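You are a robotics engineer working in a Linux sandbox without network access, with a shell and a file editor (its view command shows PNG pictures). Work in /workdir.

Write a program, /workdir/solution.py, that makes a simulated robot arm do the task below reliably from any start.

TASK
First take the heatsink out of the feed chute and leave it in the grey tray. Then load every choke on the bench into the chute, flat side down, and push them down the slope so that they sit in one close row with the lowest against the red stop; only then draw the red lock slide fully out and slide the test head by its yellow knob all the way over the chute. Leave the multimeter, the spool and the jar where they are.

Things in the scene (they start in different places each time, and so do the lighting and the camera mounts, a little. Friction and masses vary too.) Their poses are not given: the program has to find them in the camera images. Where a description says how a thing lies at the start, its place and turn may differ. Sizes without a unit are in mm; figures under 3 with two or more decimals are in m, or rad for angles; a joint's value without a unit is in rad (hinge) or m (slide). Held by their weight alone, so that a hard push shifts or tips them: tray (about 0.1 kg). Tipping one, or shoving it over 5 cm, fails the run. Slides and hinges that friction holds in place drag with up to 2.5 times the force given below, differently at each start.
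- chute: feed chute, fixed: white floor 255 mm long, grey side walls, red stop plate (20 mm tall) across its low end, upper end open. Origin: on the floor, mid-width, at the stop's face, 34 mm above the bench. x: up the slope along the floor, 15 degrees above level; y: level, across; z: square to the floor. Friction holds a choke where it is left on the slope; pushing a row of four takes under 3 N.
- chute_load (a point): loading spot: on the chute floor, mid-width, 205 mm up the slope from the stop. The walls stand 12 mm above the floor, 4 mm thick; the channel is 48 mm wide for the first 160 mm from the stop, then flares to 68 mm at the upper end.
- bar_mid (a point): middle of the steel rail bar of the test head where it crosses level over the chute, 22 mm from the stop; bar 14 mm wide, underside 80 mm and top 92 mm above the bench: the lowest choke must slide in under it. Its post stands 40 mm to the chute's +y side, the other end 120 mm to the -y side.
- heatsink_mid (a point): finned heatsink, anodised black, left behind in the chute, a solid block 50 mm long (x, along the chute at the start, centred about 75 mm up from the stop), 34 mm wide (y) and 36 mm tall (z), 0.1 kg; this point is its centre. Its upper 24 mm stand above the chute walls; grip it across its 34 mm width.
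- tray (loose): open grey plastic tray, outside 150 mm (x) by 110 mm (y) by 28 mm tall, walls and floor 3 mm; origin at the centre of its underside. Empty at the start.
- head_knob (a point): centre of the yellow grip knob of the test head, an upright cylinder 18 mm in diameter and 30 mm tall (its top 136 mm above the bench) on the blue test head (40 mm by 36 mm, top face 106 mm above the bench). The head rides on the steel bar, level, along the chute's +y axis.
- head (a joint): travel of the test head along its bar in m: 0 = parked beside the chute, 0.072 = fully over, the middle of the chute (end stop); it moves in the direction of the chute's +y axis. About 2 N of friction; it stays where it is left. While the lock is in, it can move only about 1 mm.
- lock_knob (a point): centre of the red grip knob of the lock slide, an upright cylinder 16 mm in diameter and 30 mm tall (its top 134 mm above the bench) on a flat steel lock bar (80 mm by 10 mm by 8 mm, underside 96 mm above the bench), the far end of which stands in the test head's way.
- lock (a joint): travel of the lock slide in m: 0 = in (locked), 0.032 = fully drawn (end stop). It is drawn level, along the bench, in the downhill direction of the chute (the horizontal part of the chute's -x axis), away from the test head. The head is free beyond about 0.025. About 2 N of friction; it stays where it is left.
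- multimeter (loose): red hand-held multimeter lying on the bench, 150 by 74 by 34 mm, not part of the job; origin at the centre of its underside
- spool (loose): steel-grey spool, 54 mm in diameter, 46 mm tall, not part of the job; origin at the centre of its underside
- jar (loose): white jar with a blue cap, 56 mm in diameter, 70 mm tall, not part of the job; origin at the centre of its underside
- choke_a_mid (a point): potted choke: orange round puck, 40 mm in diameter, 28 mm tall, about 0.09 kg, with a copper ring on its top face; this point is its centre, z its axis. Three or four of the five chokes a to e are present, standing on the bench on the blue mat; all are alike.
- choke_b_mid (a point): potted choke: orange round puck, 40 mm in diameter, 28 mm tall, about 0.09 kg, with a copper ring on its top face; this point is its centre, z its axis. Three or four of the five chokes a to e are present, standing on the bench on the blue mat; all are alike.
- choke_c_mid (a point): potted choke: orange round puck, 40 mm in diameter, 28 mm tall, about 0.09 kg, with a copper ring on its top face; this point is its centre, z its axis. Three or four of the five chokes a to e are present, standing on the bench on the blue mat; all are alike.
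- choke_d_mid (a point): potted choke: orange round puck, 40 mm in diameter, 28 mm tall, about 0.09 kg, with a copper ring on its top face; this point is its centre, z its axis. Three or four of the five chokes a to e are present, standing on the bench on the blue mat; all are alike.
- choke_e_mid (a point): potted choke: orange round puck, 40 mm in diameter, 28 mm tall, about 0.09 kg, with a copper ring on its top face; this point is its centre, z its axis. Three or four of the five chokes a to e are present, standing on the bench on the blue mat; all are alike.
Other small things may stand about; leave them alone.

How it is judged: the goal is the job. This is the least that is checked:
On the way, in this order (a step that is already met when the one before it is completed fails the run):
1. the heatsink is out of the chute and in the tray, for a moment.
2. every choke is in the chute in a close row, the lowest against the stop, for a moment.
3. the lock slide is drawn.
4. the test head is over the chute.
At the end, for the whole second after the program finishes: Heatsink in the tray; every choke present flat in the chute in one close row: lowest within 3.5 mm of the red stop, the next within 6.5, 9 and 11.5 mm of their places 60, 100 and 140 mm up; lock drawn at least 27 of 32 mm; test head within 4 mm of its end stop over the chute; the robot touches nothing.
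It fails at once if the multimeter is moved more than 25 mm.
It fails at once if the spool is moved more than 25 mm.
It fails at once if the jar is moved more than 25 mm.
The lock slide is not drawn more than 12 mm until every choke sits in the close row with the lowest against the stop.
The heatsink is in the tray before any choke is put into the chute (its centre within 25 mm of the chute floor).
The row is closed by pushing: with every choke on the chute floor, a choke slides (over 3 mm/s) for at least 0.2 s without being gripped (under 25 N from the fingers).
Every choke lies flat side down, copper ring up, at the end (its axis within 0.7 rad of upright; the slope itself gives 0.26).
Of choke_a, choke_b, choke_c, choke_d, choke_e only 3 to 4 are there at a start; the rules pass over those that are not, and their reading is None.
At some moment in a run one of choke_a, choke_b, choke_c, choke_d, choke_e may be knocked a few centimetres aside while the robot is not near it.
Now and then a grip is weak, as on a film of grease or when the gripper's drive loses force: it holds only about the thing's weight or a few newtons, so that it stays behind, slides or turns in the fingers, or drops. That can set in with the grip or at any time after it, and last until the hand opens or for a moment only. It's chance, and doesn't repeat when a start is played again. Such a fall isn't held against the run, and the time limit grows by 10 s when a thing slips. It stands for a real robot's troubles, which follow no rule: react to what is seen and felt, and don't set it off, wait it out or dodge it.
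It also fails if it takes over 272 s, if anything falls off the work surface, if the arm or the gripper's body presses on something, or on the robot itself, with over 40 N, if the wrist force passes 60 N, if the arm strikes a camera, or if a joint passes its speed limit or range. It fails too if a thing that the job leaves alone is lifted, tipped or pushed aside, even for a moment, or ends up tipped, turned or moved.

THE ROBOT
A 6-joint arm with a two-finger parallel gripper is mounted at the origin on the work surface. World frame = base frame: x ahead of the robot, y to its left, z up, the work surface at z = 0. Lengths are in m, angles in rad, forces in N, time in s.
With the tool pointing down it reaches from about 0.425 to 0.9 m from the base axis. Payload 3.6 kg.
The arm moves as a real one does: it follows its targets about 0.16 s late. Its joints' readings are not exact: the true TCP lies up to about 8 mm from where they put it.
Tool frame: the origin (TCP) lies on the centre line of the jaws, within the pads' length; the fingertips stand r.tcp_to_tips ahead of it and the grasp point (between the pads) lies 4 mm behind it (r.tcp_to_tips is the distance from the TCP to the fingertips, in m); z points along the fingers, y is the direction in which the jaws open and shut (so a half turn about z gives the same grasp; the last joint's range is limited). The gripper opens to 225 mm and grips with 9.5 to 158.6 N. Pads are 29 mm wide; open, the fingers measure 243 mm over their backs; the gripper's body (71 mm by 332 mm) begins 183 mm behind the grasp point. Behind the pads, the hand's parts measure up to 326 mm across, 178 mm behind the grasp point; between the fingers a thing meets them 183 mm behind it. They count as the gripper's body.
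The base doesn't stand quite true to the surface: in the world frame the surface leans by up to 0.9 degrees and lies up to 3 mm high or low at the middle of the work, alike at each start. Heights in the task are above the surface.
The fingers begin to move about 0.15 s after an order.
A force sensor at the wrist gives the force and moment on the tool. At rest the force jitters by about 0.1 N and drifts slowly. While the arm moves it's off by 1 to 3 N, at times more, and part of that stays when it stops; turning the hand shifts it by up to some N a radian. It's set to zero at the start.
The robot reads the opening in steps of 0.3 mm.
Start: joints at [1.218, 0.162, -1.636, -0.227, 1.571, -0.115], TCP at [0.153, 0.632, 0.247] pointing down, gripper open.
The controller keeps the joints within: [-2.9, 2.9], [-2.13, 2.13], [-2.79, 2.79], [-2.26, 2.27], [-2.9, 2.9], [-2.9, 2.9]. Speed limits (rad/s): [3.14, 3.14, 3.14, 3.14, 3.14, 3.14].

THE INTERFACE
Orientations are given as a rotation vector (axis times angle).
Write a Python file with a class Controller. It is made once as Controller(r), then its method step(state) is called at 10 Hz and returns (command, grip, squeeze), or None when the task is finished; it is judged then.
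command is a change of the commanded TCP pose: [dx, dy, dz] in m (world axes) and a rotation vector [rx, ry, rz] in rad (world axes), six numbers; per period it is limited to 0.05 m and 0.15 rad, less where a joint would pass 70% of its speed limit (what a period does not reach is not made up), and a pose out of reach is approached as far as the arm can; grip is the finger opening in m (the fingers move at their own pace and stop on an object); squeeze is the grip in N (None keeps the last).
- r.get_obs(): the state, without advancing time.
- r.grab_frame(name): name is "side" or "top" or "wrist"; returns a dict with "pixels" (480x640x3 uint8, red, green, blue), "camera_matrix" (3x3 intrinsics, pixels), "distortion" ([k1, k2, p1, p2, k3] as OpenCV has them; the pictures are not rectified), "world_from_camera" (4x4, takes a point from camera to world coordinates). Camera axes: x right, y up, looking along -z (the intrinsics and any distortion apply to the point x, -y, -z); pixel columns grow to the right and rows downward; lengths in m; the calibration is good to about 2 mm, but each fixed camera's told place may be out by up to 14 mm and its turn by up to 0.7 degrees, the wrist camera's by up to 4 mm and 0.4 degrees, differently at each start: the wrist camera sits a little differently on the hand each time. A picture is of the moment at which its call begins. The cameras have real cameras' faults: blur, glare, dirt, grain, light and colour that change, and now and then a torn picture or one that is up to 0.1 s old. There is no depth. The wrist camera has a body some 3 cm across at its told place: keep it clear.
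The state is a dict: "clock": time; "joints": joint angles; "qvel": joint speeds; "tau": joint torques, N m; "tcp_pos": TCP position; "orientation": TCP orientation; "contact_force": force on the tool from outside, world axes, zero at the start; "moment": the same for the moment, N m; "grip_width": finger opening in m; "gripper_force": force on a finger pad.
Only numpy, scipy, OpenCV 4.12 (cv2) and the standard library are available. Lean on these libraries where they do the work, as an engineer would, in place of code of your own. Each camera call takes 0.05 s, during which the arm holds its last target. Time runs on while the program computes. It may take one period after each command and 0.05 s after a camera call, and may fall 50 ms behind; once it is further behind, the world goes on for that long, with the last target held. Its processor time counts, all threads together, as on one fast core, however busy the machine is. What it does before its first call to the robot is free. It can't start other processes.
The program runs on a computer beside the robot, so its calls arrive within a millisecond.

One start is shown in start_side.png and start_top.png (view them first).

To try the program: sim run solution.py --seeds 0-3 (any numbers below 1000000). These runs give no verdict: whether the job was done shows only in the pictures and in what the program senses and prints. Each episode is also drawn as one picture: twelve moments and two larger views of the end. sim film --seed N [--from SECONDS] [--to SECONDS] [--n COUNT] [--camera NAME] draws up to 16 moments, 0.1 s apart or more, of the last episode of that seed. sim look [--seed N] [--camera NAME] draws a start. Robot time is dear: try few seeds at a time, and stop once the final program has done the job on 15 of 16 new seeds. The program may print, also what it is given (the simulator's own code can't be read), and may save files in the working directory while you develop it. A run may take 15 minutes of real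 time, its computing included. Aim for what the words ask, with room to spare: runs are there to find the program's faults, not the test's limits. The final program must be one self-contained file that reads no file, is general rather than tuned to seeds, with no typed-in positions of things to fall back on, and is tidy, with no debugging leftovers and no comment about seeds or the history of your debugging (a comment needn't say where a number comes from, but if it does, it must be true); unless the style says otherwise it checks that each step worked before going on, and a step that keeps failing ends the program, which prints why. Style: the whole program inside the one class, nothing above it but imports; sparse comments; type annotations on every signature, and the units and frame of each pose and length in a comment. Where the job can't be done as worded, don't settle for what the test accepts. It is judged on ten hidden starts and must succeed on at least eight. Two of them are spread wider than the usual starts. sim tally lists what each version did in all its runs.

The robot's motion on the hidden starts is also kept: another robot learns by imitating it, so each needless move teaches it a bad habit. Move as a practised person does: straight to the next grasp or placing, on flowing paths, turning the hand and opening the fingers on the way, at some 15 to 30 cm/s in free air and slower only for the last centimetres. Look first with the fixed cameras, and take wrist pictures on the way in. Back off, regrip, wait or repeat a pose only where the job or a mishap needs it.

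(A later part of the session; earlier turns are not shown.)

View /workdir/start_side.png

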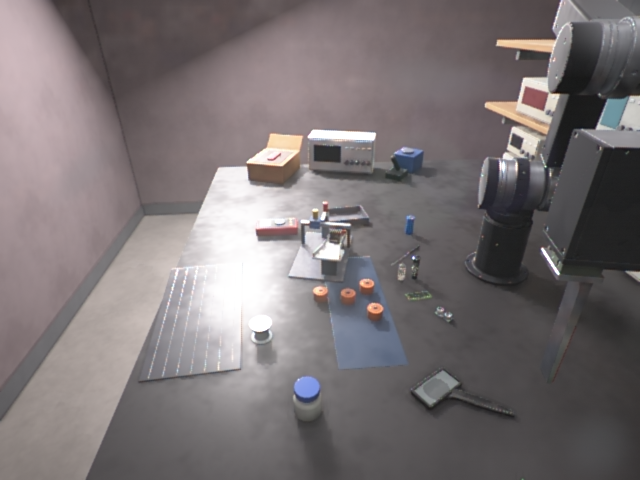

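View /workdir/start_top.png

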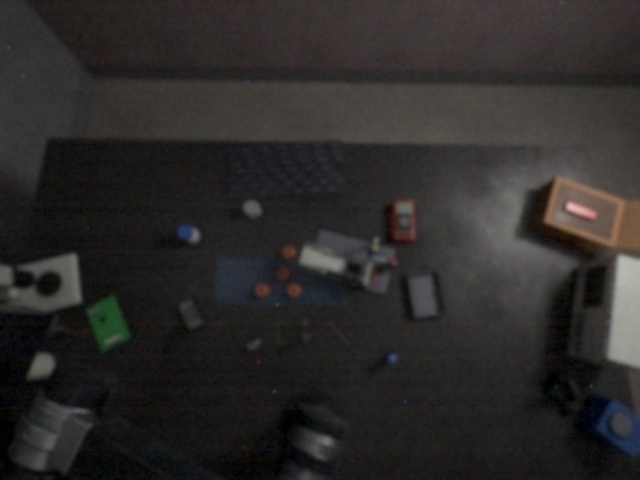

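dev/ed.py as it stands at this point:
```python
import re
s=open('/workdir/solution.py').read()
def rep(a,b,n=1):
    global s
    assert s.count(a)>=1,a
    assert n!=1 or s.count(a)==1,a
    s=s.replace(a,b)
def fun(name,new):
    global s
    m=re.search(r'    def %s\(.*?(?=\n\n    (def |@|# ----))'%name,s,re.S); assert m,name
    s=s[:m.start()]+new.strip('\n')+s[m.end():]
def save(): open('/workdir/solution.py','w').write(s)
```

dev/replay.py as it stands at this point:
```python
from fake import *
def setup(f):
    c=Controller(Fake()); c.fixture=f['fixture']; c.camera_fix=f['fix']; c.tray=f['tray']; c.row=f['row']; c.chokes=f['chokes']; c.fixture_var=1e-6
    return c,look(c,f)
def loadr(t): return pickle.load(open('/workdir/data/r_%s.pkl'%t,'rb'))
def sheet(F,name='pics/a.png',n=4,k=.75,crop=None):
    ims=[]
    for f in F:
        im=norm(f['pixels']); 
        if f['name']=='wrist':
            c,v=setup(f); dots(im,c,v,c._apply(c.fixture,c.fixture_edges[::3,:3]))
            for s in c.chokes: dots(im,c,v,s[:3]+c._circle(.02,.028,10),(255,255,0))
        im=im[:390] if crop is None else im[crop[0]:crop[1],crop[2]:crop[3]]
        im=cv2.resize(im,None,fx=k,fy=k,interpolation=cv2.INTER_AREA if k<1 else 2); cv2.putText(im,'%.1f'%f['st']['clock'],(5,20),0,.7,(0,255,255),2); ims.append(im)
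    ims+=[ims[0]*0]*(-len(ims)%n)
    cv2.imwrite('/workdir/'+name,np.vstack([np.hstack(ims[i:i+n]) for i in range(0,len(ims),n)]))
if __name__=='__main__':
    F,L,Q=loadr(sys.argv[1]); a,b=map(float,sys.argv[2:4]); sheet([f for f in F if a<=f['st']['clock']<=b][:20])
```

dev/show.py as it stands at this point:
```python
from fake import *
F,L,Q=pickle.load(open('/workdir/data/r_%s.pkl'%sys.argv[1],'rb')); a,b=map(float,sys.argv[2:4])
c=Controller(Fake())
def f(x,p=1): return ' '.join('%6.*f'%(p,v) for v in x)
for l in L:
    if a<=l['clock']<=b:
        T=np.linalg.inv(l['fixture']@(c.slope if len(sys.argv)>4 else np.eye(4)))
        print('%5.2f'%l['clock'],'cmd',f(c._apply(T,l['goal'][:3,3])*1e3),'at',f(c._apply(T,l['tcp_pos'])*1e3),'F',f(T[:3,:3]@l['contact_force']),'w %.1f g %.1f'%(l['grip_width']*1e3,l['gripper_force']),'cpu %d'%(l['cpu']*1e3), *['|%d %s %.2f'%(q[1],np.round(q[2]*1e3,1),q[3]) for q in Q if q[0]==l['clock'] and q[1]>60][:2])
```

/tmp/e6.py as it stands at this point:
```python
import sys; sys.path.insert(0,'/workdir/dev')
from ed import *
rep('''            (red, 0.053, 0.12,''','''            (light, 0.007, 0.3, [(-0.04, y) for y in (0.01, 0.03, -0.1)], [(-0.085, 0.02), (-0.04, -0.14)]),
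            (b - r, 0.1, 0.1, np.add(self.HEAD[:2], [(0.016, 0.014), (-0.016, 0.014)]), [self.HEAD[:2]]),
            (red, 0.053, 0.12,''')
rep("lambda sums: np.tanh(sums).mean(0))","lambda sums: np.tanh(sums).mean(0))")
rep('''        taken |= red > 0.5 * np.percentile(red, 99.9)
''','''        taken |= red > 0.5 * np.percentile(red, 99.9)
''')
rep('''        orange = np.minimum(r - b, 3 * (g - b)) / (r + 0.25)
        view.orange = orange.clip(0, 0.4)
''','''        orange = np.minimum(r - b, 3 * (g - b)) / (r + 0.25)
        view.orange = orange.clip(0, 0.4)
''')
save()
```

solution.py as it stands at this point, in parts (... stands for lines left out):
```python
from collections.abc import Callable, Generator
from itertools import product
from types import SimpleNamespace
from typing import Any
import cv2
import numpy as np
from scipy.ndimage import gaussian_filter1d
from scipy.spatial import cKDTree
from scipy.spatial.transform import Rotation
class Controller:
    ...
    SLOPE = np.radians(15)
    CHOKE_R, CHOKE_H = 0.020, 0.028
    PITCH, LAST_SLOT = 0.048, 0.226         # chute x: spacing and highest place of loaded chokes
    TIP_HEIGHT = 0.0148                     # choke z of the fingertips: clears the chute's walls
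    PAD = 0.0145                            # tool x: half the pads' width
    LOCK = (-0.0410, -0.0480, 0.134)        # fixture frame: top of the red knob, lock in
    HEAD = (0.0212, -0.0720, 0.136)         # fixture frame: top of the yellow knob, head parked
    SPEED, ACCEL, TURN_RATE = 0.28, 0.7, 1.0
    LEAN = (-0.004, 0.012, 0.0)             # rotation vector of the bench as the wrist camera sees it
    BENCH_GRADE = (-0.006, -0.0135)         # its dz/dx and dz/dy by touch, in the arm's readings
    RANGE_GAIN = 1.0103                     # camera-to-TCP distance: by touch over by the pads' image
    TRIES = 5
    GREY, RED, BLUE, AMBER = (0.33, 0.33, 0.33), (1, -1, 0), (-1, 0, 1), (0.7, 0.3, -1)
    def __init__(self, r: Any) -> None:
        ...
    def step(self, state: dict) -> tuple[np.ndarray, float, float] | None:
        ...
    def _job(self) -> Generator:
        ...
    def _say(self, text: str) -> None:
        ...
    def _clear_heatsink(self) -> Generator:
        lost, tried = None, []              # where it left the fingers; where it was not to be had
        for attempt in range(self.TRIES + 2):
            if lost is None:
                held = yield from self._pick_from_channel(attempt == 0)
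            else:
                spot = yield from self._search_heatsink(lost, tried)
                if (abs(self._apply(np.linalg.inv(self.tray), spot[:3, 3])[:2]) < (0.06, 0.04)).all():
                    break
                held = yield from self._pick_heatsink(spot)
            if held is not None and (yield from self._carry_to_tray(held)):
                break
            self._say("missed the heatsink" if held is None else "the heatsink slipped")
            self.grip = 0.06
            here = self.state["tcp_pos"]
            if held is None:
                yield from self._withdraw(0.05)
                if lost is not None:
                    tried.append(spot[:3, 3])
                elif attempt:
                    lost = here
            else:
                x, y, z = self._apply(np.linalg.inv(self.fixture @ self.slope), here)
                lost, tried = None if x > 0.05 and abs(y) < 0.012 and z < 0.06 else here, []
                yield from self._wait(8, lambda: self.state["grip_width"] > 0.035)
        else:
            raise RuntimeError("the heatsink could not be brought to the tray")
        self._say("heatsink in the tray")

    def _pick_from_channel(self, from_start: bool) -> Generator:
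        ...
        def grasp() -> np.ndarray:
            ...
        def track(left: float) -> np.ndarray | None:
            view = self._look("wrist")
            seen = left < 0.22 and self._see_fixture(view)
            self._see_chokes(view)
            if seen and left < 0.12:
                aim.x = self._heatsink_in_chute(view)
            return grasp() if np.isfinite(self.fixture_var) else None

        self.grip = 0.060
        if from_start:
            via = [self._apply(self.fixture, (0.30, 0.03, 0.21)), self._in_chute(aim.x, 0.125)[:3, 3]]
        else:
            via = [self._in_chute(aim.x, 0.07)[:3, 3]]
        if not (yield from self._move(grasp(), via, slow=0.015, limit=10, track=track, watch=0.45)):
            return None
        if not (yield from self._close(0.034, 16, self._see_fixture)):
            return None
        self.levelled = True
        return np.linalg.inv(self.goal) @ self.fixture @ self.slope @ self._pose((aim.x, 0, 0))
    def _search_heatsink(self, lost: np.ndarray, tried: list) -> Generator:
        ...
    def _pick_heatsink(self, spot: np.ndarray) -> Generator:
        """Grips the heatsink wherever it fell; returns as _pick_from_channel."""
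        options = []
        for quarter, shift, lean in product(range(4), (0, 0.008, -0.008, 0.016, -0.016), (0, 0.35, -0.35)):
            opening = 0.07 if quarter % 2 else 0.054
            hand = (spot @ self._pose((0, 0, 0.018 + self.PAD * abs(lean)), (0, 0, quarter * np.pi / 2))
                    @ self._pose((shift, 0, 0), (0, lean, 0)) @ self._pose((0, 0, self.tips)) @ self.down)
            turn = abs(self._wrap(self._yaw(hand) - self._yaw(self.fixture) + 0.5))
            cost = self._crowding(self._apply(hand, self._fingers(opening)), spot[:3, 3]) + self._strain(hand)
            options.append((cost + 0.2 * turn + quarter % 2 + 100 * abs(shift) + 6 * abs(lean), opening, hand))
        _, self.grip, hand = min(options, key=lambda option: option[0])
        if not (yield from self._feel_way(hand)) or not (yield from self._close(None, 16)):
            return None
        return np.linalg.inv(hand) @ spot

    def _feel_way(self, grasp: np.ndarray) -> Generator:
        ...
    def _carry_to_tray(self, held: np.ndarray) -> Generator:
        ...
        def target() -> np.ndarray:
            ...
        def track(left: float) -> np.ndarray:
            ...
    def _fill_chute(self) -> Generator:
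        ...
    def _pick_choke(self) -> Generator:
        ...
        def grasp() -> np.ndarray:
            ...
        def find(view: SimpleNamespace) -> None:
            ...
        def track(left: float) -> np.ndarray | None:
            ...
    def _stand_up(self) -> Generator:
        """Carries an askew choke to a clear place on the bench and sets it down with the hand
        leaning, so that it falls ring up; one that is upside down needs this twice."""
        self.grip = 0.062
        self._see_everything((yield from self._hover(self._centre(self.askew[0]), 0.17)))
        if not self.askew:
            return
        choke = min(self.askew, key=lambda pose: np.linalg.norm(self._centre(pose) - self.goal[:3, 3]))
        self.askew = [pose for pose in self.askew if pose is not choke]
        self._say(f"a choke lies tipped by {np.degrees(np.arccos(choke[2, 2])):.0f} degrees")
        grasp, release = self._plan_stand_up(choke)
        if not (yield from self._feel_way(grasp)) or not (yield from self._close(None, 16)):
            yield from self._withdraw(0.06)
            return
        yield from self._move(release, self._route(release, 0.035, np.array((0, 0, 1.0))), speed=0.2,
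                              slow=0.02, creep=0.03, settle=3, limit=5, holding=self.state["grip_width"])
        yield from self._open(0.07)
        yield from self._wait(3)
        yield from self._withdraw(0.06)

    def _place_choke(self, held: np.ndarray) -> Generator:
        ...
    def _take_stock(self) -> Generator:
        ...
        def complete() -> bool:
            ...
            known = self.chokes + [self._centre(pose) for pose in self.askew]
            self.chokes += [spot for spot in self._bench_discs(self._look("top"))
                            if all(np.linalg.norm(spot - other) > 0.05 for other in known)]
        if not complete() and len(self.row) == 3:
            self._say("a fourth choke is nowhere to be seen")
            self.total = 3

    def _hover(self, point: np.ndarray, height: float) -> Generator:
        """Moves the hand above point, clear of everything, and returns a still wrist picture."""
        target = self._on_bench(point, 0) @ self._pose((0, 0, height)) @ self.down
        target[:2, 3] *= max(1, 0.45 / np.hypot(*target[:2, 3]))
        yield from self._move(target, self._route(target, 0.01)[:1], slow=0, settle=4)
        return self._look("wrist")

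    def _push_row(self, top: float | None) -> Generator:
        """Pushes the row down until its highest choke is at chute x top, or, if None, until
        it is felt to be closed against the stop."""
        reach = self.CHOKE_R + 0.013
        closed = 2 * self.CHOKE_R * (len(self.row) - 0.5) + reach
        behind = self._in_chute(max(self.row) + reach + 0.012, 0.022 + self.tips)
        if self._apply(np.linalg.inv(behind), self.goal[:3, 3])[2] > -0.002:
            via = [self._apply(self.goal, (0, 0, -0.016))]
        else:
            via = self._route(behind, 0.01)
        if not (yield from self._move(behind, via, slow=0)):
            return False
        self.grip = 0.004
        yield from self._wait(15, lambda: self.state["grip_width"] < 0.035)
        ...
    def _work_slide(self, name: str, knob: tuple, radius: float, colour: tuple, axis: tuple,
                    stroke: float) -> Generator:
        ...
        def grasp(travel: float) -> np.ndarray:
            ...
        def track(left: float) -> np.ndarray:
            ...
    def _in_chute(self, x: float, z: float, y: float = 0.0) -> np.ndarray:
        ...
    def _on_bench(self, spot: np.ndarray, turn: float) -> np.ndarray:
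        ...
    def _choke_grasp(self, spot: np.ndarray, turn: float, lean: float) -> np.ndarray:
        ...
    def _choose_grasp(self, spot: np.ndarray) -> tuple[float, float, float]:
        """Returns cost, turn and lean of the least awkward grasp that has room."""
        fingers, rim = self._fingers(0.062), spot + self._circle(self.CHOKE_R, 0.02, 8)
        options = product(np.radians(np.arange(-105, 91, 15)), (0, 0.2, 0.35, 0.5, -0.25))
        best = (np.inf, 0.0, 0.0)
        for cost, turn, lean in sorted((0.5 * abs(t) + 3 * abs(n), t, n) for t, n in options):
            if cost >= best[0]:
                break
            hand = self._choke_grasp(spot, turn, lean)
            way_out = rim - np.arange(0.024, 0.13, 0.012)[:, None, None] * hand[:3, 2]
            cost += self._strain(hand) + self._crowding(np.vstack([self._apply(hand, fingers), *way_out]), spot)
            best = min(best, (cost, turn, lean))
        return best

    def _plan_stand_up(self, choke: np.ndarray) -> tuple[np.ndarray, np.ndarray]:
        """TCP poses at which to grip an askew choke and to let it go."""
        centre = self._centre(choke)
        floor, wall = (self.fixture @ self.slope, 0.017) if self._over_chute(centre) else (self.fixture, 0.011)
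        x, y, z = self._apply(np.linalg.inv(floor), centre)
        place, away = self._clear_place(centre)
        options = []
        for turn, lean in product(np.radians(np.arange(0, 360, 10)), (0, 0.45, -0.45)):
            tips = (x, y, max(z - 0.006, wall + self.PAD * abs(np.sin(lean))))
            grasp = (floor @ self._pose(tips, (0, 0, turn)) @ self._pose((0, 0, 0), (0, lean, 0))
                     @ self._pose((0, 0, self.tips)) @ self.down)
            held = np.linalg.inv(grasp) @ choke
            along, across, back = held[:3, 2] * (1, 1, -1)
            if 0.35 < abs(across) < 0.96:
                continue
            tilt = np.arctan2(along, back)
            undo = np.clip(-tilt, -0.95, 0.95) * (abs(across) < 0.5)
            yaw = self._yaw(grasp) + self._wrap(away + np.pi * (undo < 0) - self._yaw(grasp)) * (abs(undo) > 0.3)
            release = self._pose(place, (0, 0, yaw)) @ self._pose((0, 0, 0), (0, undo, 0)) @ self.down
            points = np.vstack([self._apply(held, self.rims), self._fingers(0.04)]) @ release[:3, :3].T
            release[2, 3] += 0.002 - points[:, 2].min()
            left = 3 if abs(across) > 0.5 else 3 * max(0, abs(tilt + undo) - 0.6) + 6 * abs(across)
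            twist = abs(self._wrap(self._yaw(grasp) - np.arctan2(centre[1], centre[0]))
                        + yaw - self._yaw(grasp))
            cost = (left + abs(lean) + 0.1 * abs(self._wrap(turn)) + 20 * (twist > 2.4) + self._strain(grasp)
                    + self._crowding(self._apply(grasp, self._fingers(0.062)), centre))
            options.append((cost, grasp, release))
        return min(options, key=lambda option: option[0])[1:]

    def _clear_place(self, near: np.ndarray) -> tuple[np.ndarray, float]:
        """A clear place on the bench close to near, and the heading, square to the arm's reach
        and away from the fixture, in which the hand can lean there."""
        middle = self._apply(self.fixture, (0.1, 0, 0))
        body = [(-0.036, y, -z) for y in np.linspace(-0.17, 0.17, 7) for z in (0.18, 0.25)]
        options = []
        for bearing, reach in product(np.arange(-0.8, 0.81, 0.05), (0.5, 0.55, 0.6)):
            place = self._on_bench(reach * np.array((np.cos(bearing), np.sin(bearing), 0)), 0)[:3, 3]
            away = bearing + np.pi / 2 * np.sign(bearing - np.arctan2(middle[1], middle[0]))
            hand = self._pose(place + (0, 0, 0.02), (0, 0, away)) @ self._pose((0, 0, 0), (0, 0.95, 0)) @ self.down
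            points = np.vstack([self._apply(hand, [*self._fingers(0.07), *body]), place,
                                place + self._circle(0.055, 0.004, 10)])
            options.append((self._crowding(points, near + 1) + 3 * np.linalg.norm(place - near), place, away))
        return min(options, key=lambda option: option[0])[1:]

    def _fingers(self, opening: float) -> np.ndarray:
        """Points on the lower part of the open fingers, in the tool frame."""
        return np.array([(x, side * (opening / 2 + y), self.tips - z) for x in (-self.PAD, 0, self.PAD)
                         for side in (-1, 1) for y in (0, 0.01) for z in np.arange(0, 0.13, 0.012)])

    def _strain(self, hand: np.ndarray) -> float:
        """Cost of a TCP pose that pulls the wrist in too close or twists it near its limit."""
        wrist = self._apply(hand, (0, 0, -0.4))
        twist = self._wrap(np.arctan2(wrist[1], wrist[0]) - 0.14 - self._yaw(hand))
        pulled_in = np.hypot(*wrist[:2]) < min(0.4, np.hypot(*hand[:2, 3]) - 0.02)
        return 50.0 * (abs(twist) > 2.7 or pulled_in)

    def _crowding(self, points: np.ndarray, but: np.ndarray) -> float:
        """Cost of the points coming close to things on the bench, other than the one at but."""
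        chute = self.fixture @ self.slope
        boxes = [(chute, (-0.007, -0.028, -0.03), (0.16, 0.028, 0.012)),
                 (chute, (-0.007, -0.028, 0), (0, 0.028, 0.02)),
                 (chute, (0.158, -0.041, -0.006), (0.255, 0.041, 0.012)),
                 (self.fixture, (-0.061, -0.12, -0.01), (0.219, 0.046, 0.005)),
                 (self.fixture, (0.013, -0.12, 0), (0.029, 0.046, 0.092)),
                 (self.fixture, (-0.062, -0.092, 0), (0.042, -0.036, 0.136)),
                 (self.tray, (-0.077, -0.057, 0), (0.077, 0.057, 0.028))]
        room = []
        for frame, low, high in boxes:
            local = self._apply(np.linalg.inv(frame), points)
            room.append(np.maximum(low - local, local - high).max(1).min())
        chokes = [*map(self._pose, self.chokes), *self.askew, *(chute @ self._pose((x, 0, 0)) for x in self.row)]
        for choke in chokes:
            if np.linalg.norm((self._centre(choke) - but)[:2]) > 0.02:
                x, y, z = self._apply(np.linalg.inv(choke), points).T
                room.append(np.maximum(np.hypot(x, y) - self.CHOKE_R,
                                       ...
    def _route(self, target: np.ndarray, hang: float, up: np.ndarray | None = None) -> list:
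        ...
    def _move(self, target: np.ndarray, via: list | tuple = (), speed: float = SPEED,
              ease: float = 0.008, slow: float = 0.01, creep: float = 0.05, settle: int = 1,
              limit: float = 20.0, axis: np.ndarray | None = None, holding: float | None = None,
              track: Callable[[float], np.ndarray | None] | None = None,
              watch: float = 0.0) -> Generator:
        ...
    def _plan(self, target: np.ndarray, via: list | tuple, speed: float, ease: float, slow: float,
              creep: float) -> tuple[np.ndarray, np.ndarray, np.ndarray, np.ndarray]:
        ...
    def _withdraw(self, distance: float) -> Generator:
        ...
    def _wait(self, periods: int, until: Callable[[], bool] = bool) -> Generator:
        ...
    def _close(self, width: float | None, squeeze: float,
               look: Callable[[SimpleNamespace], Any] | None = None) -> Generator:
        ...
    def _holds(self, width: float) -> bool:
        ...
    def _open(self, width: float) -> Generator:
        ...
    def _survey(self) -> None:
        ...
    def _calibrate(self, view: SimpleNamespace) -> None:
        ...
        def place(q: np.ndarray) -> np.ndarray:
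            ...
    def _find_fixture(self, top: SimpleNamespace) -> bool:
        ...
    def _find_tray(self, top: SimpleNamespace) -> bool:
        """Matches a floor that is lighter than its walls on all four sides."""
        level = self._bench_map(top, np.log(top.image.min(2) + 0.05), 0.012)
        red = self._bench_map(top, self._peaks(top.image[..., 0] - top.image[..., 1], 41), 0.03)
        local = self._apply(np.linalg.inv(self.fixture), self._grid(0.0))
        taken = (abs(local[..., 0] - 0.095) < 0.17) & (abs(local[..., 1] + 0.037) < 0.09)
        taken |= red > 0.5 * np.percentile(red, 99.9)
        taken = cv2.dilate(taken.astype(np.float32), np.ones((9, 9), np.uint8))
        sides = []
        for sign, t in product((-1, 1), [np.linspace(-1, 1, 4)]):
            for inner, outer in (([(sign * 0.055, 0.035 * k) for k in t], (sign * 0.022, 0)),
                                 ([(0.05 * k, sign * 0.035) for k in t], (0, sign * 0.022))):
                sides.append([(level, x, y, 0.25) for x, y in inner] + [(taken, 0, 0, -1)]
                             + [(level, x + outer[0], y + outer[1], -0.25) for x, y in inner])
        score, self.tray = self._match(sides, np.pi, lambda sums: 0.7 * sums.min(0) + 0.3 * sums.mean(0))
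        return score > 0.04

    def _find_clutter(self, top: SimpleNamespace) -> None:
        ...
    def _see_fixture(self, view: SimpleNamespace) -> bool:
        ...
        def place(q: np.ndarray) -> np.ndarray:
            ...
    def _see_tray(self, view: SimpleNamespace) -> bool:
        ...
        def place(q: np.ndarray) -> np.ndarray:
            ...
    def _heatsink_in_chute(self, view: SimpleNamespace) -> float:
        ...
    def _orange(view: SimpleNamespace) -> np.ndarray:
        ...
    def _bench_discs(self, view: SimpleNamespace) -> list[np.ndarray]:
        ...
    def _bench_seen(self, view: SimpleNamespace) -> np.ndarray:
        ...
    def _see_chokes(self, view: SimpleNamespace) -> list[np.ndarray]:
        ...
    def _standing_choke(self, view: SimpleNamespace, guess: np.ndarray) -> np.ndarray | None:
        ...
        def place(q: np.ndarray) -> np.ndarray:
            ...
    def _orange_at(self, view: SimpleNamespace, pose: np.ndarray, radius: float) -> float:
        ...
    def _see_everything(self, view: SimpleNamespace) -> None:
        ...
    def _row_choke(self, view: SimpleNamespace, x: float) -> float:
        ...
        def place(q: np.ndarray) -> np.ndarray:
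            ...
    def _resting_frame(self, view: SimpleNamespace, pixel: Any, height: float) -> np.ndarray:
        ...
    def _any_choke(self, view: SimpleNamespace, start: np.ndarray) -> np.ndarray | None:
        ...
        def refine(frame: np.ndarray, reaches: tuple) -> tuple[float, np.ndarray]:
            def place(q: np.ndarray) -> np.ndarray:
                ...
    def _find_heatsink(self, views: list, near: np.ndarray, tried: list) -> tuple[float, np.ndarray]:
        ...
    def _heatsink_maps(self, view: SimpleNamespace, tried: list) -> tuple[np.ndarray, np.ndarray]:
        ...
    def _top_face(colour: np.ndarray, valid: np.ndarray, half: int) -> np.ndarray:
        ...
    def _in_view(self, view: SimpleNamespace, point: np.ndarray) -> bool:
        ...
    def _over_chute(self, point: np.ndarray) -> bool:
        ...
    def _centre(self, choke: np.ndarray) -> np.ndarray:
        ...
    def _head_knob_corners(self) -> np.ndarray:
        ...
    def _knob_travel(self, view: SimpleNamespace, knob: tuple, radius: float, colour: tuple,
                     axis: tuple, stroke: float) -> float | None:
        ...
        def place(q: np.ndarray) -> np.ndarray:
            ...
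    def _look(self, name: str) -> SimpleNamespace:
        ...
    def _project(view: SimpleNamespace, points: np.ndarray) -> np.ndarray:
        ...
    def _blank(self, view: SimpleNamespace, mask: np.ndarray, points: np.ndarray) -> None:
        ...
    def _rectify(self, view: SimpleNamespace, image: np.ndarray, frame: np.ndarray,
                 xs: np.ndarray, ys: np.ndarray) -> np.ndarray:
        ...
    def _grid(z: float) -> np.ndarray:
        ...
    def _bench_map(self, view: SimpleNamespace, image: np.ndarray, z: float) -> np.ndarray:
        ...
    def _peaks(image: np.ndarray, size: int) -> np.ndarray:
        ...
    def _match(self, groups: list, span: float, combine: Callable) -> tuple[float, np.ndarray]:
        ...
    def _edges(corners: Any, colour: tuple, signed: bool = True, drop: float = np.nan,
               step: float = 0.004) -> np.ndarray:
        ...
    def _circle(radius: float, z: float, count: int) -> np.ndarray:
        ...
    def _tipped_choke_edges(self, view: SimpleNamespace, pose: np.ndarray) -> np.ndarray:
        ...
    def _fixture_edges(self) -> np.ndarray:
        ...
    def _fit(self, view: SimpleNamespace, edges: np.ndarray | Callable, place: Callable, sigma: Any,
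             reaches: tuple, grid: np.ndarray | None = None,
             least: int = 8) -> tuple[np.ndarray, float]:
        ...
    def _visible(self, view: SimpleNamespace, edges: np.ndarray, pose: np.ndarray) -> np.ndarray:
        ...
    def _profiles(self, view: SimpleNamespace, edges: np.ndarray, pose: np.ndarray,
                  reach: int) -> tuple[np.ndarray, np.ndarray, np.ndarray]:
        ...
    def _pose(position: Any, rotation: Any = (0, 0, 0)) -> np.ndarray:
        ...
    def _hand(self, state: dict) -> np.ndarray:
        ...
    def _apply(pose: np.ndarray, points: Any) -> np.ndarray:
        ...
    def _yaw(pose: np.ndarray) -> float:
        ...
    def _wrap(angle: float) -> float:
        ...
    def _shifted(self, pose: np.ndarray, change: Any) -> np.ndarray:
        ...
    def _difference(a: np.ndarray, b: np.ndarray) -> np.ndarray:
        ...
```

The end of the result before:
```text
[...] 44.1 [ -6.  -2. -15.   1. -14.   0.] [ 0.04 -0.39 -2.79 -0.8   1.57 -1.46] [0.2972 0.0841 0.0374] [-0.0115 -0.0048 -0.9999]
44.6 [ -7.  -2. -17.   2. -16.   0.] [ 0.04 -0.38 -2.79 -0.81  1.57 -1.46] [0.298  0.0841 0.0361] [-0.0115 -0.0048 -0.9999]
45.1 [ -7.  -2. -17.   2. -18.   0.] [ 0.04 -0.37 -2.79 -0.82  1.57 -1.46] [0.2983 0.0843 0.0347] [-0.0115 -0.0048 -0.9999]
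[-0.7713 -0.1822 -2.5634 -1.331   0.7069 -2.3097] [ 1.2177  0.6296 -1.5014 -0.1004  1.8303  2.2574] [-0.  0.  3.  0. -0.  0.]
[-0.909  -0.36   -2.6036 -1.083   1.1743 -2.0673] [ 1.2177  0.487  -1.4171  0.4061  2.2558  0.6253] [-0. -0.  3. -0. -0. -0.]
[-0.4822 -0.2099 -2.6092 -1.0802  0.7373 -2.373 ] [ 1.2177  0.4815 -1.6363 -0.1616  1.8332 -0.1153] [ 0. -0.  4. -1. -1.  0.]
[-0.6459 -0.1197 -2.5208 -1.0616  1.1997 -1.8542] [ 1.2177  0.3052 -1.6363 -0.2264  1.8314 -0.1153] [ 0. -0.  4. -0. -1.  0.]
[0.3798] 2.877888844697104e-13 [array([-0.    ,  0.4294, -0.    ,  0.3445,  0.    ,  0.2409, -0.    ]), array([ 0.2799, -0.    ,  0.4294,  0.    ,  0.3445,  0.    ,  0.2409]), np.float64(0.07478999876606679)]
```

```bash
cd /workdir; cat > /tmp/e8.py <<'EOF'
import sys; sys.path.insert(0,'/workdir/dev')
from ed import *
fun('_strain','''
    def _strain(self, hand: np.ndarray) -> float:
        """Cost of a TCP pose that takes a joint near its limit or the forearm near the bench."""
        shoulder, offset, upper, fore, link, tool = self.ARM
        wrist = self._apply(hand, (0, 0, -tool))
        reach = np.sqrt(max(wrist[:2] @ wrist[:2] - offset ** 2, 1e-6))
        bearing = np.arctan2(wrist[1], wrist[0]) - np.arctan2(offset, reach)
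        out = np.array((np.cos(bearing), np.sin(bearing), 0))
        pitch = np.arctan2(hand[:3, 2] @ out, -hand[2, 2])
        x, z = reach - link * np.cos(pitch), wrist[2] - shoulder - link * np.sin(pitch)
        elbow = np.arccos(np.clip((x * x + z * z - upper ** 2 - fore ** 2) / (2 * upper * fore), -1, 1))
        bend = (np.pi / 2 - pitch - np.arctan2(x, z)
                - np.arctan2(upper * np.sin(elbow), fore + upper * np.cos(elbow)))
        along = (out * np.cos(pitch) + (0, 0, np.sin(pitch))) @ hand[:3, :3]
        twist = np.arctan2(along[1], along[0])
        return 50.0 * (not 0.3 < elbow < 2.76 or abs(bend) > 2.15 or abs(twist) > 2.75 or z < -0.1)

    def _strain_between(self, start: np.ndarray, end: np.ndarray) -> float:
        change = self._difference(end, start)
        return max(self._strain(self._shifted(start, share * change)) for share in np.linspace(0.15, 1, 7))
''')
rep('''    TRIES = 5
''','''    ARM = (0.28, 0.075, 0.429, 0.345, 0.241, 0.38)  # shoulder height, side offset, four link lengths
    TRIES = 5
''')
fun('_plan_stand_up','''
    def _plan_stand_up(self, choke: np.ndarray) -> tuple[np.ndarray, np.ndarray]:
        """TCP poses at which to grip an askew choke and to let it go."""
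        centre = self._centre(choke)
        floor, lowest = (self.fixture @ self.slope, 0.016) if self._over_chute(centre) else (self.fixture, 0.011)
        x, y, z = self._apply(np.linalg.inv(floor), centre)
        grips = []
        for turn, lean in product(np.radians(np.arange(-180, 180, 10)), (0, 0.4, -0.4, 0.65, -0.65)):
            tips = (x, y, max(z - 0.006, lowest + self.PAD * abs(np.sin(lean))))
            grasp = floor @ self._leaning(tips, turn, lean) @ self._pose((0, 0, -self.tips))
            along, across, back = choke[:3, 2] @ grasp[:3, :3] * (1, 1, -1)
            if 0.52 < abs(across) < 0.96:
                continue
            tilt = np.arctan2(along, back)
            undo = np.clip(-tilt, -0.95, 0.95) * (abs(across) < 0.6)
            left = 3 if abs(across) > 0.6 else 3 * max(0, abs(tilt + undo) - 0.45) + 5 * abs(across)
            swept = [self._apply(grasp, self._fingers(0.062)), self._way_out(self._apply(choke, self.rims[::4]), grasp)]
            cost = self._crowding(np.vstack(swept), centre) + self._strain_between(self.goal, grasp)
            grips.append((cost + left + abs(lean) + 0.1 * abs(turn), grasp, undo))
        place = self._clear_place(centre)
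        body = list(product((-0.036, 0.036), np.linspace(-0.17, 0.17, 7), (-0.18, -0.25)))
        options = []
        for (cost, grasp, undo), turn in product(sorted(grips, key=lambda grip: grip[0])[:5],
                                                 np.radians(np.arange(-150, 151, 30))):
            release = self._leaning(place, self._yaw(grasp) + turn, undo)
            load = np.vstack([self._apply(np.linalg.inv(grasp) @ choke, self.rims), self._fingers(0.04)])
            release[2, 3] += place[2] + 0.003 - self._apply(release, load)[:, 2].min()
            cost += self._crowding(self._apply(release, [*self._fingers(0.07), *body]), centre)
            cost += self._strain_between(grasp, release) + self._strain_between(release, self.goal)
            options.append((cost + 0.5 * abs(turn), grasp, release))
        _, grasp, release = min(options, key=lambda option: option[0])
        if self._strain(grasp) or self._strain_between(grasp, release):
            raise RuntimeError("a fallen choke lies out of the arm's reach")
        return grasp, release

    def _leaning(self, point: Any, turn: float, lean: float) -> np.ndarray:
        """Tool pose at point of a z-up frame: pointing down, turned about z, leaning about the jaws' axis."""
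        return self._pose(point, (0, 0, turn)) @ self._pose((0, 0, 0), (0, lean, 0)) @ self.down

    @staticmethod
    def _way_out(points: np.ndarray, hand: np.ndarray) -> np.ndarray:
        """Where points of a load pass as it is drawn out along the fingers."""
        return np.vstack(points - np.arange(0.024, 0.13, 0.012)[:, None, None] * hand[:3, 2])
''')
rep('''            way_out = rim - np.arange(0.024, 0.13, 0.012)[:, None, None] * hand[:3, 2]
            cost += self._strain(hand) + self._crowding(np.vstack([self._apply(hand, fingers), *way_out]), spot)
''','''            swept = np.vstack([self._apply(hand, fingers), self._way_out(rim, hand)])
            cost += self._strain(hand) + self._crowding(swept, spot)
''')
fun('_clear_place','''
    def _clear_place(self, near: np.ndarray) -> np.ndarray:
        """A point on the bench, close to near, with room around it to set a choke down."""
        places = [self._on_bench(reach * np.array((np.cos(bearing), np.sin(bearing), 0)), 0)[:3, 3]
                  for bearing, reach in product(np.arange(-0.8, 0.81, 0.05), (0.45, 0.5, 0.55, 0.6))]
        room = np.vstack([self._circle(radius, 0.004, 10) for radius in (0.02, 0.045, 0.07)])
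        return min(places, key=lambda p: self._crowding(p + room, near) + 3 * np.linalg.norm(p - near))
''')
rep('''            hand = (spot @ self._pose((0, 0, 0.018 + self.PAD * abs(lean)), (0, 0, quarter * np.pi / 2))
                    @ self._pose((shift, 0, 0), (0, lean, 0)) @ self._pose((0, 0, self.tips)) @ self.down)
''','''            hand = (spot @ self._leaning((0, 0, 0.018 + self.PAD * abs(lean)), quarter * np.pi / 2, lean)
                    @ self._pose((shift, 0, -self.tips)))
''')
fun('_hover','''
    def _hover(self, point: np.ndarray, height: float) -> Generator:
        """Moves the hand above point, clear of everything, and returns a still wrist picture."""
        target = self._on_bench(point, 0) @ self._leaning((0, 0, height), 0, 0)
        reach = np.hypot(*target[:2, 3])
        target[:2, 3] *= np.clip(reach, 0.4, 0.85) / reach
        yield from self._move(target, self._route(target, 0.01)[:1], slow=0, settle=4)
        view = self._look("wrist")
        if np.linalg.norm(self._difference(self.goal, view.hand)) > 0.008:
            # What a joint limit cut off is not made up by the arm, so count on from where it is.
            yield from self._wait(4)
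            self.sent = self._hand(self.state)
            yield from self._wait(7)
            view = self._look("wrist")
        return view
''')
rep('''        red = self._bench_map(top, self._peaks(top.image[..., 0] - top.image[..., 1], 41), 0.03)
''','''        red = cv2.blur(self._bench_map(top, self._orange(top) + top.red, 0.03), (15, 15))
''')
rep('''        taken |= red > 0.5 * np.percentile(red, 99.9)
        taken = cv2.dilate(taken.astype(np.float32), np.ones((9, 9), np.uint8))
''','''        taken = cv2.dilate(taken.astype(np.float32), np.ones((9, 9), np.uint8)) + 1.5 * (red - 0.03).clip(0)
''')
rep('''            self.grip = 0.06
            here = self.state["tcp_pos"]
            if held is None:
''','''            self.grip = 0.06
            here = self.state["tcp_pos"]
            if np.isinf(self.fixture_var):
                raise RuntimeError("the wrist camera does not find the chute where the top camera showed it")
            if held is None:
''')
save()
EOF
python3 /tmp/e8.py; cd dev; python3 ttop.py | tail -15; python3 - <<'EOF'
from replay import *
import inspect,textwrap
src=textwrap.dedent(inspect.getsource(Controller._strain)).replace('return 50.0 *','return -elbow,bend,twist #'); exec(src)
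c=Controller(Fake()); L=loadr('224563338')[1]
print(np.abs([np.array(_strain(c,c._hand(l)))-np.array(l['joints'])[[2,3,5]] for l in L]).max(0))
EOF
cd ..; cat solution.py dev/wrap.txt dev/drop.txt | sed 's/if s.plan is not None: return (yield from B2._carry_to_tray(s,held))/if s.plan is None: s.plan=s.rng.integers(1,4)\n        return (yield from B2._carry_to_tray(s,held))/' > dev/drop2.py; sim run dev/drop2.py --seeds 36-41
```

```text
1434 [0.9036 0.6754 0.2981 0.1189] 3 3 3 0.5130954870000011 1.2566752875408271 [ 0.532 -0.024]
min true 0.79511327 max false 0.7719421
39 [0.8883 0.6138 0.1084 0.0896] 4 4 4 0.5496746120000005 1.2566752875408271 [ 0.568 -0.104]
4261 [0.8781 0.596  0.1078 0.0839] 4 4 4 0.5638668469999999 1.1868633853816848 [ 0.56  -0.104]
p1 [0.9487 0.6129 0.2144 0.1522] 3 3 3 0.5291732939999999 1.5359159154056334 [ 0.576 -0.048]
11 [0.8181 0.5204 0.1758 0.103 ] 3 3 3 0.47694488300000004 1.1170507145308042 [ 0.616 -0.104]
50 [0.8813 0.5738 0.3622 0.2816] 4 4 4 0.5336262940000003 1.5359159154056334 [ 0.536 -0.064]
97 [0.7951 0.5286 0.1959 0.1062] 4 4 4 0.5249943009999996 1.6755329041209688 [ 0.656 -0.16 ]
57 [0.9258 0.578  0.3166 0.2152] 3 3 3 0.5036931239999989 1.2566752875408271 [ 0.572 -0.068]
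56 [0.8258 0.7213 0.2234 0.1189] 4 4 4 0.522281671 1.3962968990238873 [ 0.6   -0.048]
90 [0.8928 0.55   0.2471 0.1414] 3 3 3 0.506484275 1.3264864456984495 [ 0.524 -0.168]
75 [0.9248 0.5605 0.3338 0.2163] 4 4 4 0.5165094679999989 1.3962968990238873 [ 0.596 -0.076]

[1.0472 1.1869 1.3265 1.5359 1.6755] [[ 0.44   0.48   0.572  0.644  0.668]
 [-0.272 -0.212 -0.1    0.008  0.048]]
[0.0006 0.0047 4.6199]
seed 36: ran (95.04 s, 1.89 s of it while the program computed)
  peaks (forces smoothed over 0.04 s; joint_speed as a share of its limit): {'wrist_N': 36.5, 'joint_speed': 0.37}
  printed:
      0.0 s  found the chute, the tray and 4 chokes
      8.1 s  heatsink in the tray
    forced drop 11.9
     12.2 s  a choke slipped at [ 63.   4. 109.] g [14, 14, 14, 14, 14, 14, 14, 14, 14, 14, 14, 0]
       13.0 row [] askew [(123, [45.0, 4.0, 60.0])] bench 3
       14.2 row [] askew [(52, [42.0, 4.0, 58.0])] bench 3
     14.2 s  a choke lies tipped by 53 degrees
    log 225500974
       26.5 row [] askew [(75, [52.0, -4.0, 67.0])] bench 3
       29.4 row [] askew [(159, [50.0, -3.0, 67.0])] bench 3
     29.4 s  a choke lies tipped by 159 degrees
    log 225500974
       43.5 row [] askew [(90, [61.0, 129.0, 18.0])] bench 3
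       44.6 row [] askew [(89, [61.0, 128.0, 17.0])] bench 3
     44.6 s  a choke lies tipped by 89 degrees
    log 225500974
       59.0 row [] askew [] bench 4
     63.1 s  choke 1 of 4 in the chute
     68.6 s  choke 2 of 4 in the chute
     73.9 s  choke 3 of 4 in the chute
     77.0 s  a choke slipped at [222. 250.  33.] g [0, 0, 0, 0, 0, 0, 0, 0, 14, 12, 10, 10]
       77.7 row [0.082 0.13  0.178] askew [] bench 1
     82.5 s  choke 4 of 4 in the chute
     86.2 s  row closed at [172.3  -0.2  20.4]
     89.5 s  lock at its end stop at [-72.4 -48.9 118.9]
     93.0 s  head at its end stop at [ 21.5   0.5 122. ]
     93.7 s  done
    log 225500974
seed 37: ran (49.83 s, 0.33 s of it while the program computed)
  peaks (forces smoothed over 0.04 s; joint_speed as a share of its limit): {'wrist_N': 24.72, 'joint_speed': 0.54}
  printed:
      0.0 s  found the chute, the tray and 4 chokes
      8.2 s  heatsink in the tray
     14.2 s  choke 1 of 4 in the chute
     20.5 s  choke 2 of 4 in the chute
    forced drop 24.1
     24.4 s  a choke slipped at [166.  67. 165.] g [14, 14, 14, 14, 14, 14, 14, 14, 14, 14, 14, 0]
       25.7 row [0.085 0.131] askew [] bench 2
     30.6 s  choke 3 of 4 in the chute
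     37.4 s  choke 4 of 4 in the chute
     41.0 s  row closed at [171.4  -0.3  18.6]
     44.3 s  lock at its end stop at [-71.5 -48.3 121.5]
     47.8 s  head at its end stop at [ 21.9   0.3 122.5]
     48.5 s  done
    log 225501265
seed 38: ran (42.8 s, 0.3 s of it while the program computed)
  peaks (forces smoothed over 0.04 s; joint_speed as a share of its limit): {'wrist_N': 26.0, 'joint_speed': 0.37}
  printed:
      0.0 s  found the chute, the tray and 4 chokes
      5.5 s  the heatsink slipped at [ 67.   4. 101.] g [0, 0, 0, 0, 0, 0, 0, 16, 16, 5, 5, 5]
     10.5 s  heatsink in the tray
     15.2 s  choke 1 of 4 in the chute
    forced drop 19.6
     19.7 s  choke 2 of 4 in the chute
     24.8 s  choke 3 of 4 in the chute
     30.2 s  choke 4 of 4 in the chute
     33.8 s  row closed at [172.3  -0.9  20.5]
     37.2 s  lock at its end stop at [-72.8 -48.5 121.7]
     40.8 s  head at its end stop at [ 21.8   0.9 122.6]
     41.5 s  done
    log 225501177
seed 39: ran (93.35 s, 2.05 s of it while the program computed)
  peaks (forces smoothed over 0.04 s; joint_speed as a share of its limit): {'wrist_N': 24.49, 'joint_speed': 0.49}
  printed:
      0.0 s  found the chute, the tray and 4 chokes
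      5.9 s  the heatsink slipped at [ 65.   4. 101.] g [0, 0, 0, 0, 0, 0, 1, 16, 16, 4, 4, 4]
     10.4 s  heatsink in the tray
     15.2 s  choke 1 of 4 in the chute
     20.3 s  choke 2 of 4 in the chute
    forced drop 25.0
     25.3 s  a choke slipped at [158.  10. 150.] g [14, 14, 14, 14, 14, 14, 14, 14, 14, 14, 14, 0]
       25.7 row [0.082 0.125] askew [(87, [153.0, -7.0, 93.0])] bench 1
       27.0 row [0.083 0.125] askew [(87, [152.0, -6.0, 96.0])] bench 1
     27.0 s  a choke lies tipped by 88 degrees
    log 225501325
       40.0 row [0.083 0.125] askew [(89, [165.0, 128.0, 20.0])] bench 1
       41.1 row [0.083 0.125] askew [(86, [165.0, 129.0, 19.0])] bench 1
     41.1 s  a choke lies tipped by 86 degrees
    log 225501325
       52.8 row [0.082 0.124] askew [(91, [165.0, 130.0, 19.0])] bench 1
       55.5 row [0.082 0.124] askew [(90, [164.0, 131.0, 20.0])] bench 1
     55.5 s  a choke lies tipped by 90 degrees
    log 225501325
       71.0 row [0.082 0.124] askew [] bench 2
     75.3 s  choke 3 of 4 in the chute
     80.8 s  choke 4 of 4 in the chute
     84.2 s  row closed at [172.3  -0.3  20.4]
     87.8 s  lock at its end stop at [-74.7 -48.7 119.3]
     91.3 s  head at its end stop at [ 21.5   0.3 122.5]
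     92.0 s  done
    log 225501325
seed 40: ran (36.74 s, 0.44 s of it while the program computed)
  peaks (forces smoothed over 0.04 s; joint_speed as a share of its limit): {'wrist_N': 23.24, 'joint_speed': 0.35}
  printed:
      0.0 s  found the chute, the tray and 3 chokes
      8.1 s  heatsink in the tray
     13.5 s  choke 1 of 3 in the chute
     18.2 s  choke 2 of 3 in the chute
    forced drop 22.4
     22.6 s  a choke slipped at [209.  -0. 138.] g [14, 14, 14, 14, 14, 14, 14, 14, 14, 14, 14, 0]
       23.1 row [0.13  0.177 0.216] askew [] bench 0
     27.7 s  row closed at [132.1  -0.3  20.4]
     31.2 s  lock at its end stop at [-74.9 -48.5 118.3]
     34.7 s  head at its end stop at [ 21.9   0.3 122.5]
     35.4 s  done
    log 225562759
seed 41: stopped at 52.73 s: the arm or the gripper's body pressed on something with over 40 N (arm upper on choke_a_c0) (52.73 s, 1.42 s of it while the program computed)
  peaks (forces smoothed over 0.04 s; joint_speed as a share of its limit): {'wrist_N': 12.96, 'joint_speed': 0.68}
  printed:
      0.0 s  found the chute, the tray and 3 chokes
      7.8 s  heatsink in the tray
     12.6 s  choke 1 of 3 in the chute
    forced drop 16.2
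     16.5 s  a choke slipped at [207. -26. 173.] g [14, 14, 14, 14, 14, 14, 14, 14, 14, 14, 14, 0]
       16.8 row [0.124] askew [(151, [149.0, 15.0, 92.0])] bench 1
       18.0 row [0.124] askew [(149, [148.0, 14.0, 88.0])] bench 1
     18.0 s  a choke lies tipped by 149 degrees
    log 225564084
       34.5 row [0.124] askew [(90, [307.0, 36.0, 18.0])] bench 1
       35.5 row [0.124] askew [(90, [307.0, 35.0, 17.0])] bench 1
     35.5 s  a choke lies tipped by 90 degrees
    log 225564084
       51.6 row [0.124] askew [] bench 2
seed 36 drawn, picture: /workdir/pics/film_65_36.png
seed 37 drawn, picture: /workdir/pics/film_65_37.png
seed 38 drawn, picture: /workdir/pics/film_65_38.png
seed 39 drawn, picture: /workdir/pics/film_65_39.png
seed 40 drawn, picture: /workdir/pics/film_65_40.png
seed 41 drawn, picture: /workdir/pics/film_65_41.png
6 run
```

```bash
cd /workdir; sim film --seed 41 --from 43 --to 52.8 --n 16 --camera side; cd dev; python3 - <<'EOF'
from replay import *
F,L,Q=loadr('225564084'); f=F[-1]; c,v=setup(f); c.goal=L[-1]['goal']; c.state=L[-1]
g,r=c._plan_stand_up(f['tag'][0]); print(g,r,c._strain_between(c.goal,g),c._strain_between(r,c.goal))
import inspect,textwrap
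src=textwrap.dedent(inspect.getsource(Controller._strain)).replace('return 50.0 *','return np.round((-elbow,bend,twist,x,z,pitch),2) #'); exec(src)
for a,b in((c.goal,g),(g,r),(r,c.goal)):
    print()
    for s in np.linspace(0,1,6): print(_strain(c,c._shifted(a,s*c._difference(b,a))))
EOF
python3 show.py 225501325 48 53 | awk 'NR%2'; python3 replay.py 225501325 25 72
```

View /workdir/pics/part_2_41.png

```text
picture: /workdir/pics/part_2_41.png
[[ 0.9007  0.4343 -0.0118  0.4727]
 [ 0.4342 -0.9008 -0.0039  0.2633]
 [-0.0123 -0.0016 -0.9999  0.0154]
 [ 0.      0.      0.      1.    ]] [[ 0.524   0.4343 -0.7327  0.4826]
 [ 0.2526 -0.9008 -0.3532  0.2637]
 [-0.8134  0.     -0.5817  0.0212]
 [ 0.      0.      0.      1.    ]] 0.0 0.0

[-2.07 -0.48  1.13  0.3   0.27 -0.01]
[-2.13 -0.58  0.92  0.3   0.24 -0.01]
[-2.18 -0.68  0.71  0.3   0.21 -0.01]
[-2.23 -0.79  0.5   0.3   0.18 -0.01]
[-2.27 -0.9   0.29  0.3   0.15 -0.01]
[-2.31 -1.01  0.08  0.3   0.12 -0.01]

[-2.31 -1.01  0.08  0.3   0.12 -0.01]
[-2.05 -0.61  0.07  0.38  0.16 -0.2 ]
[-1.77 -0.26  0.06  0.46  0.18 -0.39]
[-1.46  0.08  0.05  0.55  0.19 -0.57]
[-1.12  0.41  0.04  0.63  0.18 -0.76]
[-0.66  0.8   0.03  0.72  0.16 -0.95]

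[-0.66  0.8   0.03  0.72  0.16 -0.95]
[-1.05  0.5   0.22  0.64  0.21 -0.77]
[-1.36  0.23  0.41  0.55  0.25 -0.58]
[-1.63 -0.03  0.63  0.46  0.27 -0.38]
[-1.87 -0.27  0.87  0.38  0.27 -0.19]
[-2.07 -0.48  1.13  0.3   0.27 -0.01]
48.02 cmd  165.4  128.6   28.4 at  165.9  128.7   30.4 F   -0.2    0.0    0.1 w 62.1 g 0.0 cpu 0
48.23 cmd  165.4  128.6   27.2 at  165.9  128.7   29.2 F   -0.2   -0.2    0.2 w 62.1 g 0.0 cpu 0
48.42 cmd  165.4  128.6   26.0 at  165.9  128.7   28.0 F   -0.0    0.0    0.2 w 62.1 g 0.0 cpu 0
48.62 cmd  165.4  128.6   24.8 at  165.9  128.7   26.8 F   -0.1    0.1    0.3 w 62.1 g 0.0 cpu 0
48.83 cmd  165.4  128.6   23.6 at  165.9  128.7   25.6 F   -0.1    0.0    0.1 w 62.1 g 0.0 cpu 0
49.02 cmd  165.4  128.6   22.4 at  165.9  128.7   24.4 F   -0.2    0.4    0.3 w 62.1 g 0.0 cpu 0
49.23 cmd  165.4  128.6   21.5 at  165.9  128.7   23.2 F    0.0   -0.1    0.3 w 62.1 g 0.0 cpu 0
49.42 cmd  165.4  128.6   20.9 at  165.9  128.7   22.2 F   -0.0    0.1    0.2 w 62.1 g 0.0 cpu 0
49.62 cmd  165.4  128.6   20.9 at  165.8  128.7   21.6 F   -0.2    0.2    0.4 w 62.1 g 0.0 cpu 0
49.83 cmd  165.4  128.6   20.9 at  165.6  128.5   21.4 F    0.3    0.3    0.6 w 59.2 g 0.0 cpu 0
50.02 cmd  165.4  128.6   20.9 at  165.7  128.5   21.4 F    0.4    0.1    0.4 w 39.8 g 16.0 cpu 0
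50.23 cmd  165.4  128.6   20.9 at  165.6  128.5   21.4 F    0.1    0.1    0.5 w 39.8 g 16.0 cpu 0
50.42 cmd  165.4  128.6   29.3 at  165.7  128.5   21.4 F    0.2    0.1    0.3 w 39.8 g 16.0 cpu 0
50.62 cmd  163.7  132.9   23.0 at  163.7  132.9   23.0 F   -1.2    1.3   -4.2 w 39.8 g 16.0 cpu 0
50.83 cmd  163.7  132.9   23.0 at  164.3  131.0   29.8 F   -0.8   -1.2    0.3 w 42.6 g 0.0 cpu 0
51.02 cmd  163.7  132.9   23.0 at  164.4  130.8   26.2 F   -0.1   -0.0    0.1 w 66.6 g 0.0 cpu 0
51.23 cmd  163.7  132.9   23.0 at  163.8  132.0   24.4 F    0.2   -0.1    0.2 w 70.1 g 0.0 cpu 0
51.42 cmd  163.7  132.9   31.6 at  163.7  132.4   23.9 F   -0.1    0.1    0.4 w 70.1 g 0.0 cpu 0
51.62 cmd  163.8  132.6   60.7 at  161.7  136.8   25.4 F   -0.5    1.7   -2.7 w 60.9 g 0.0 cpu 0
51.83 cmd  163.9  132.5   82.1 at  162.0  136.0   48.9 F    0.6   -0.2   -0.0 w 60.1 g 0.0 cpu 0
52.02 cmd  163.9  132.4   85.9 at  162.3  134.9   73.5 F    0.4    0.2    1.8 w 60.1 g 0.0 cpu 0
52.23 cmd  164.0  132.3  102.8 at  162.8  133.9   82.7 F   -1.8   -0.8   -0.2 w 62.9 g 0.0 cpu 0
52.42 cmd  164.1  132.2  122.3 at  163.7  133.0   97.9 F    0.1   -0.2   -0.6 w 66.1 g 0.0 cpu 0
52.62 cmd  164.1  132.2  123.0 at  164.2  132.2  118.2 F    0.2    0.4    2.3 w 66.1 g 0.0 cpu 0
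52.83 cmd  164.1  132.0  125.8 at  164.2  132.4  122.8 F   -0.0    0.2    0.3 w 66.1 g 0.0 cpu 225
```

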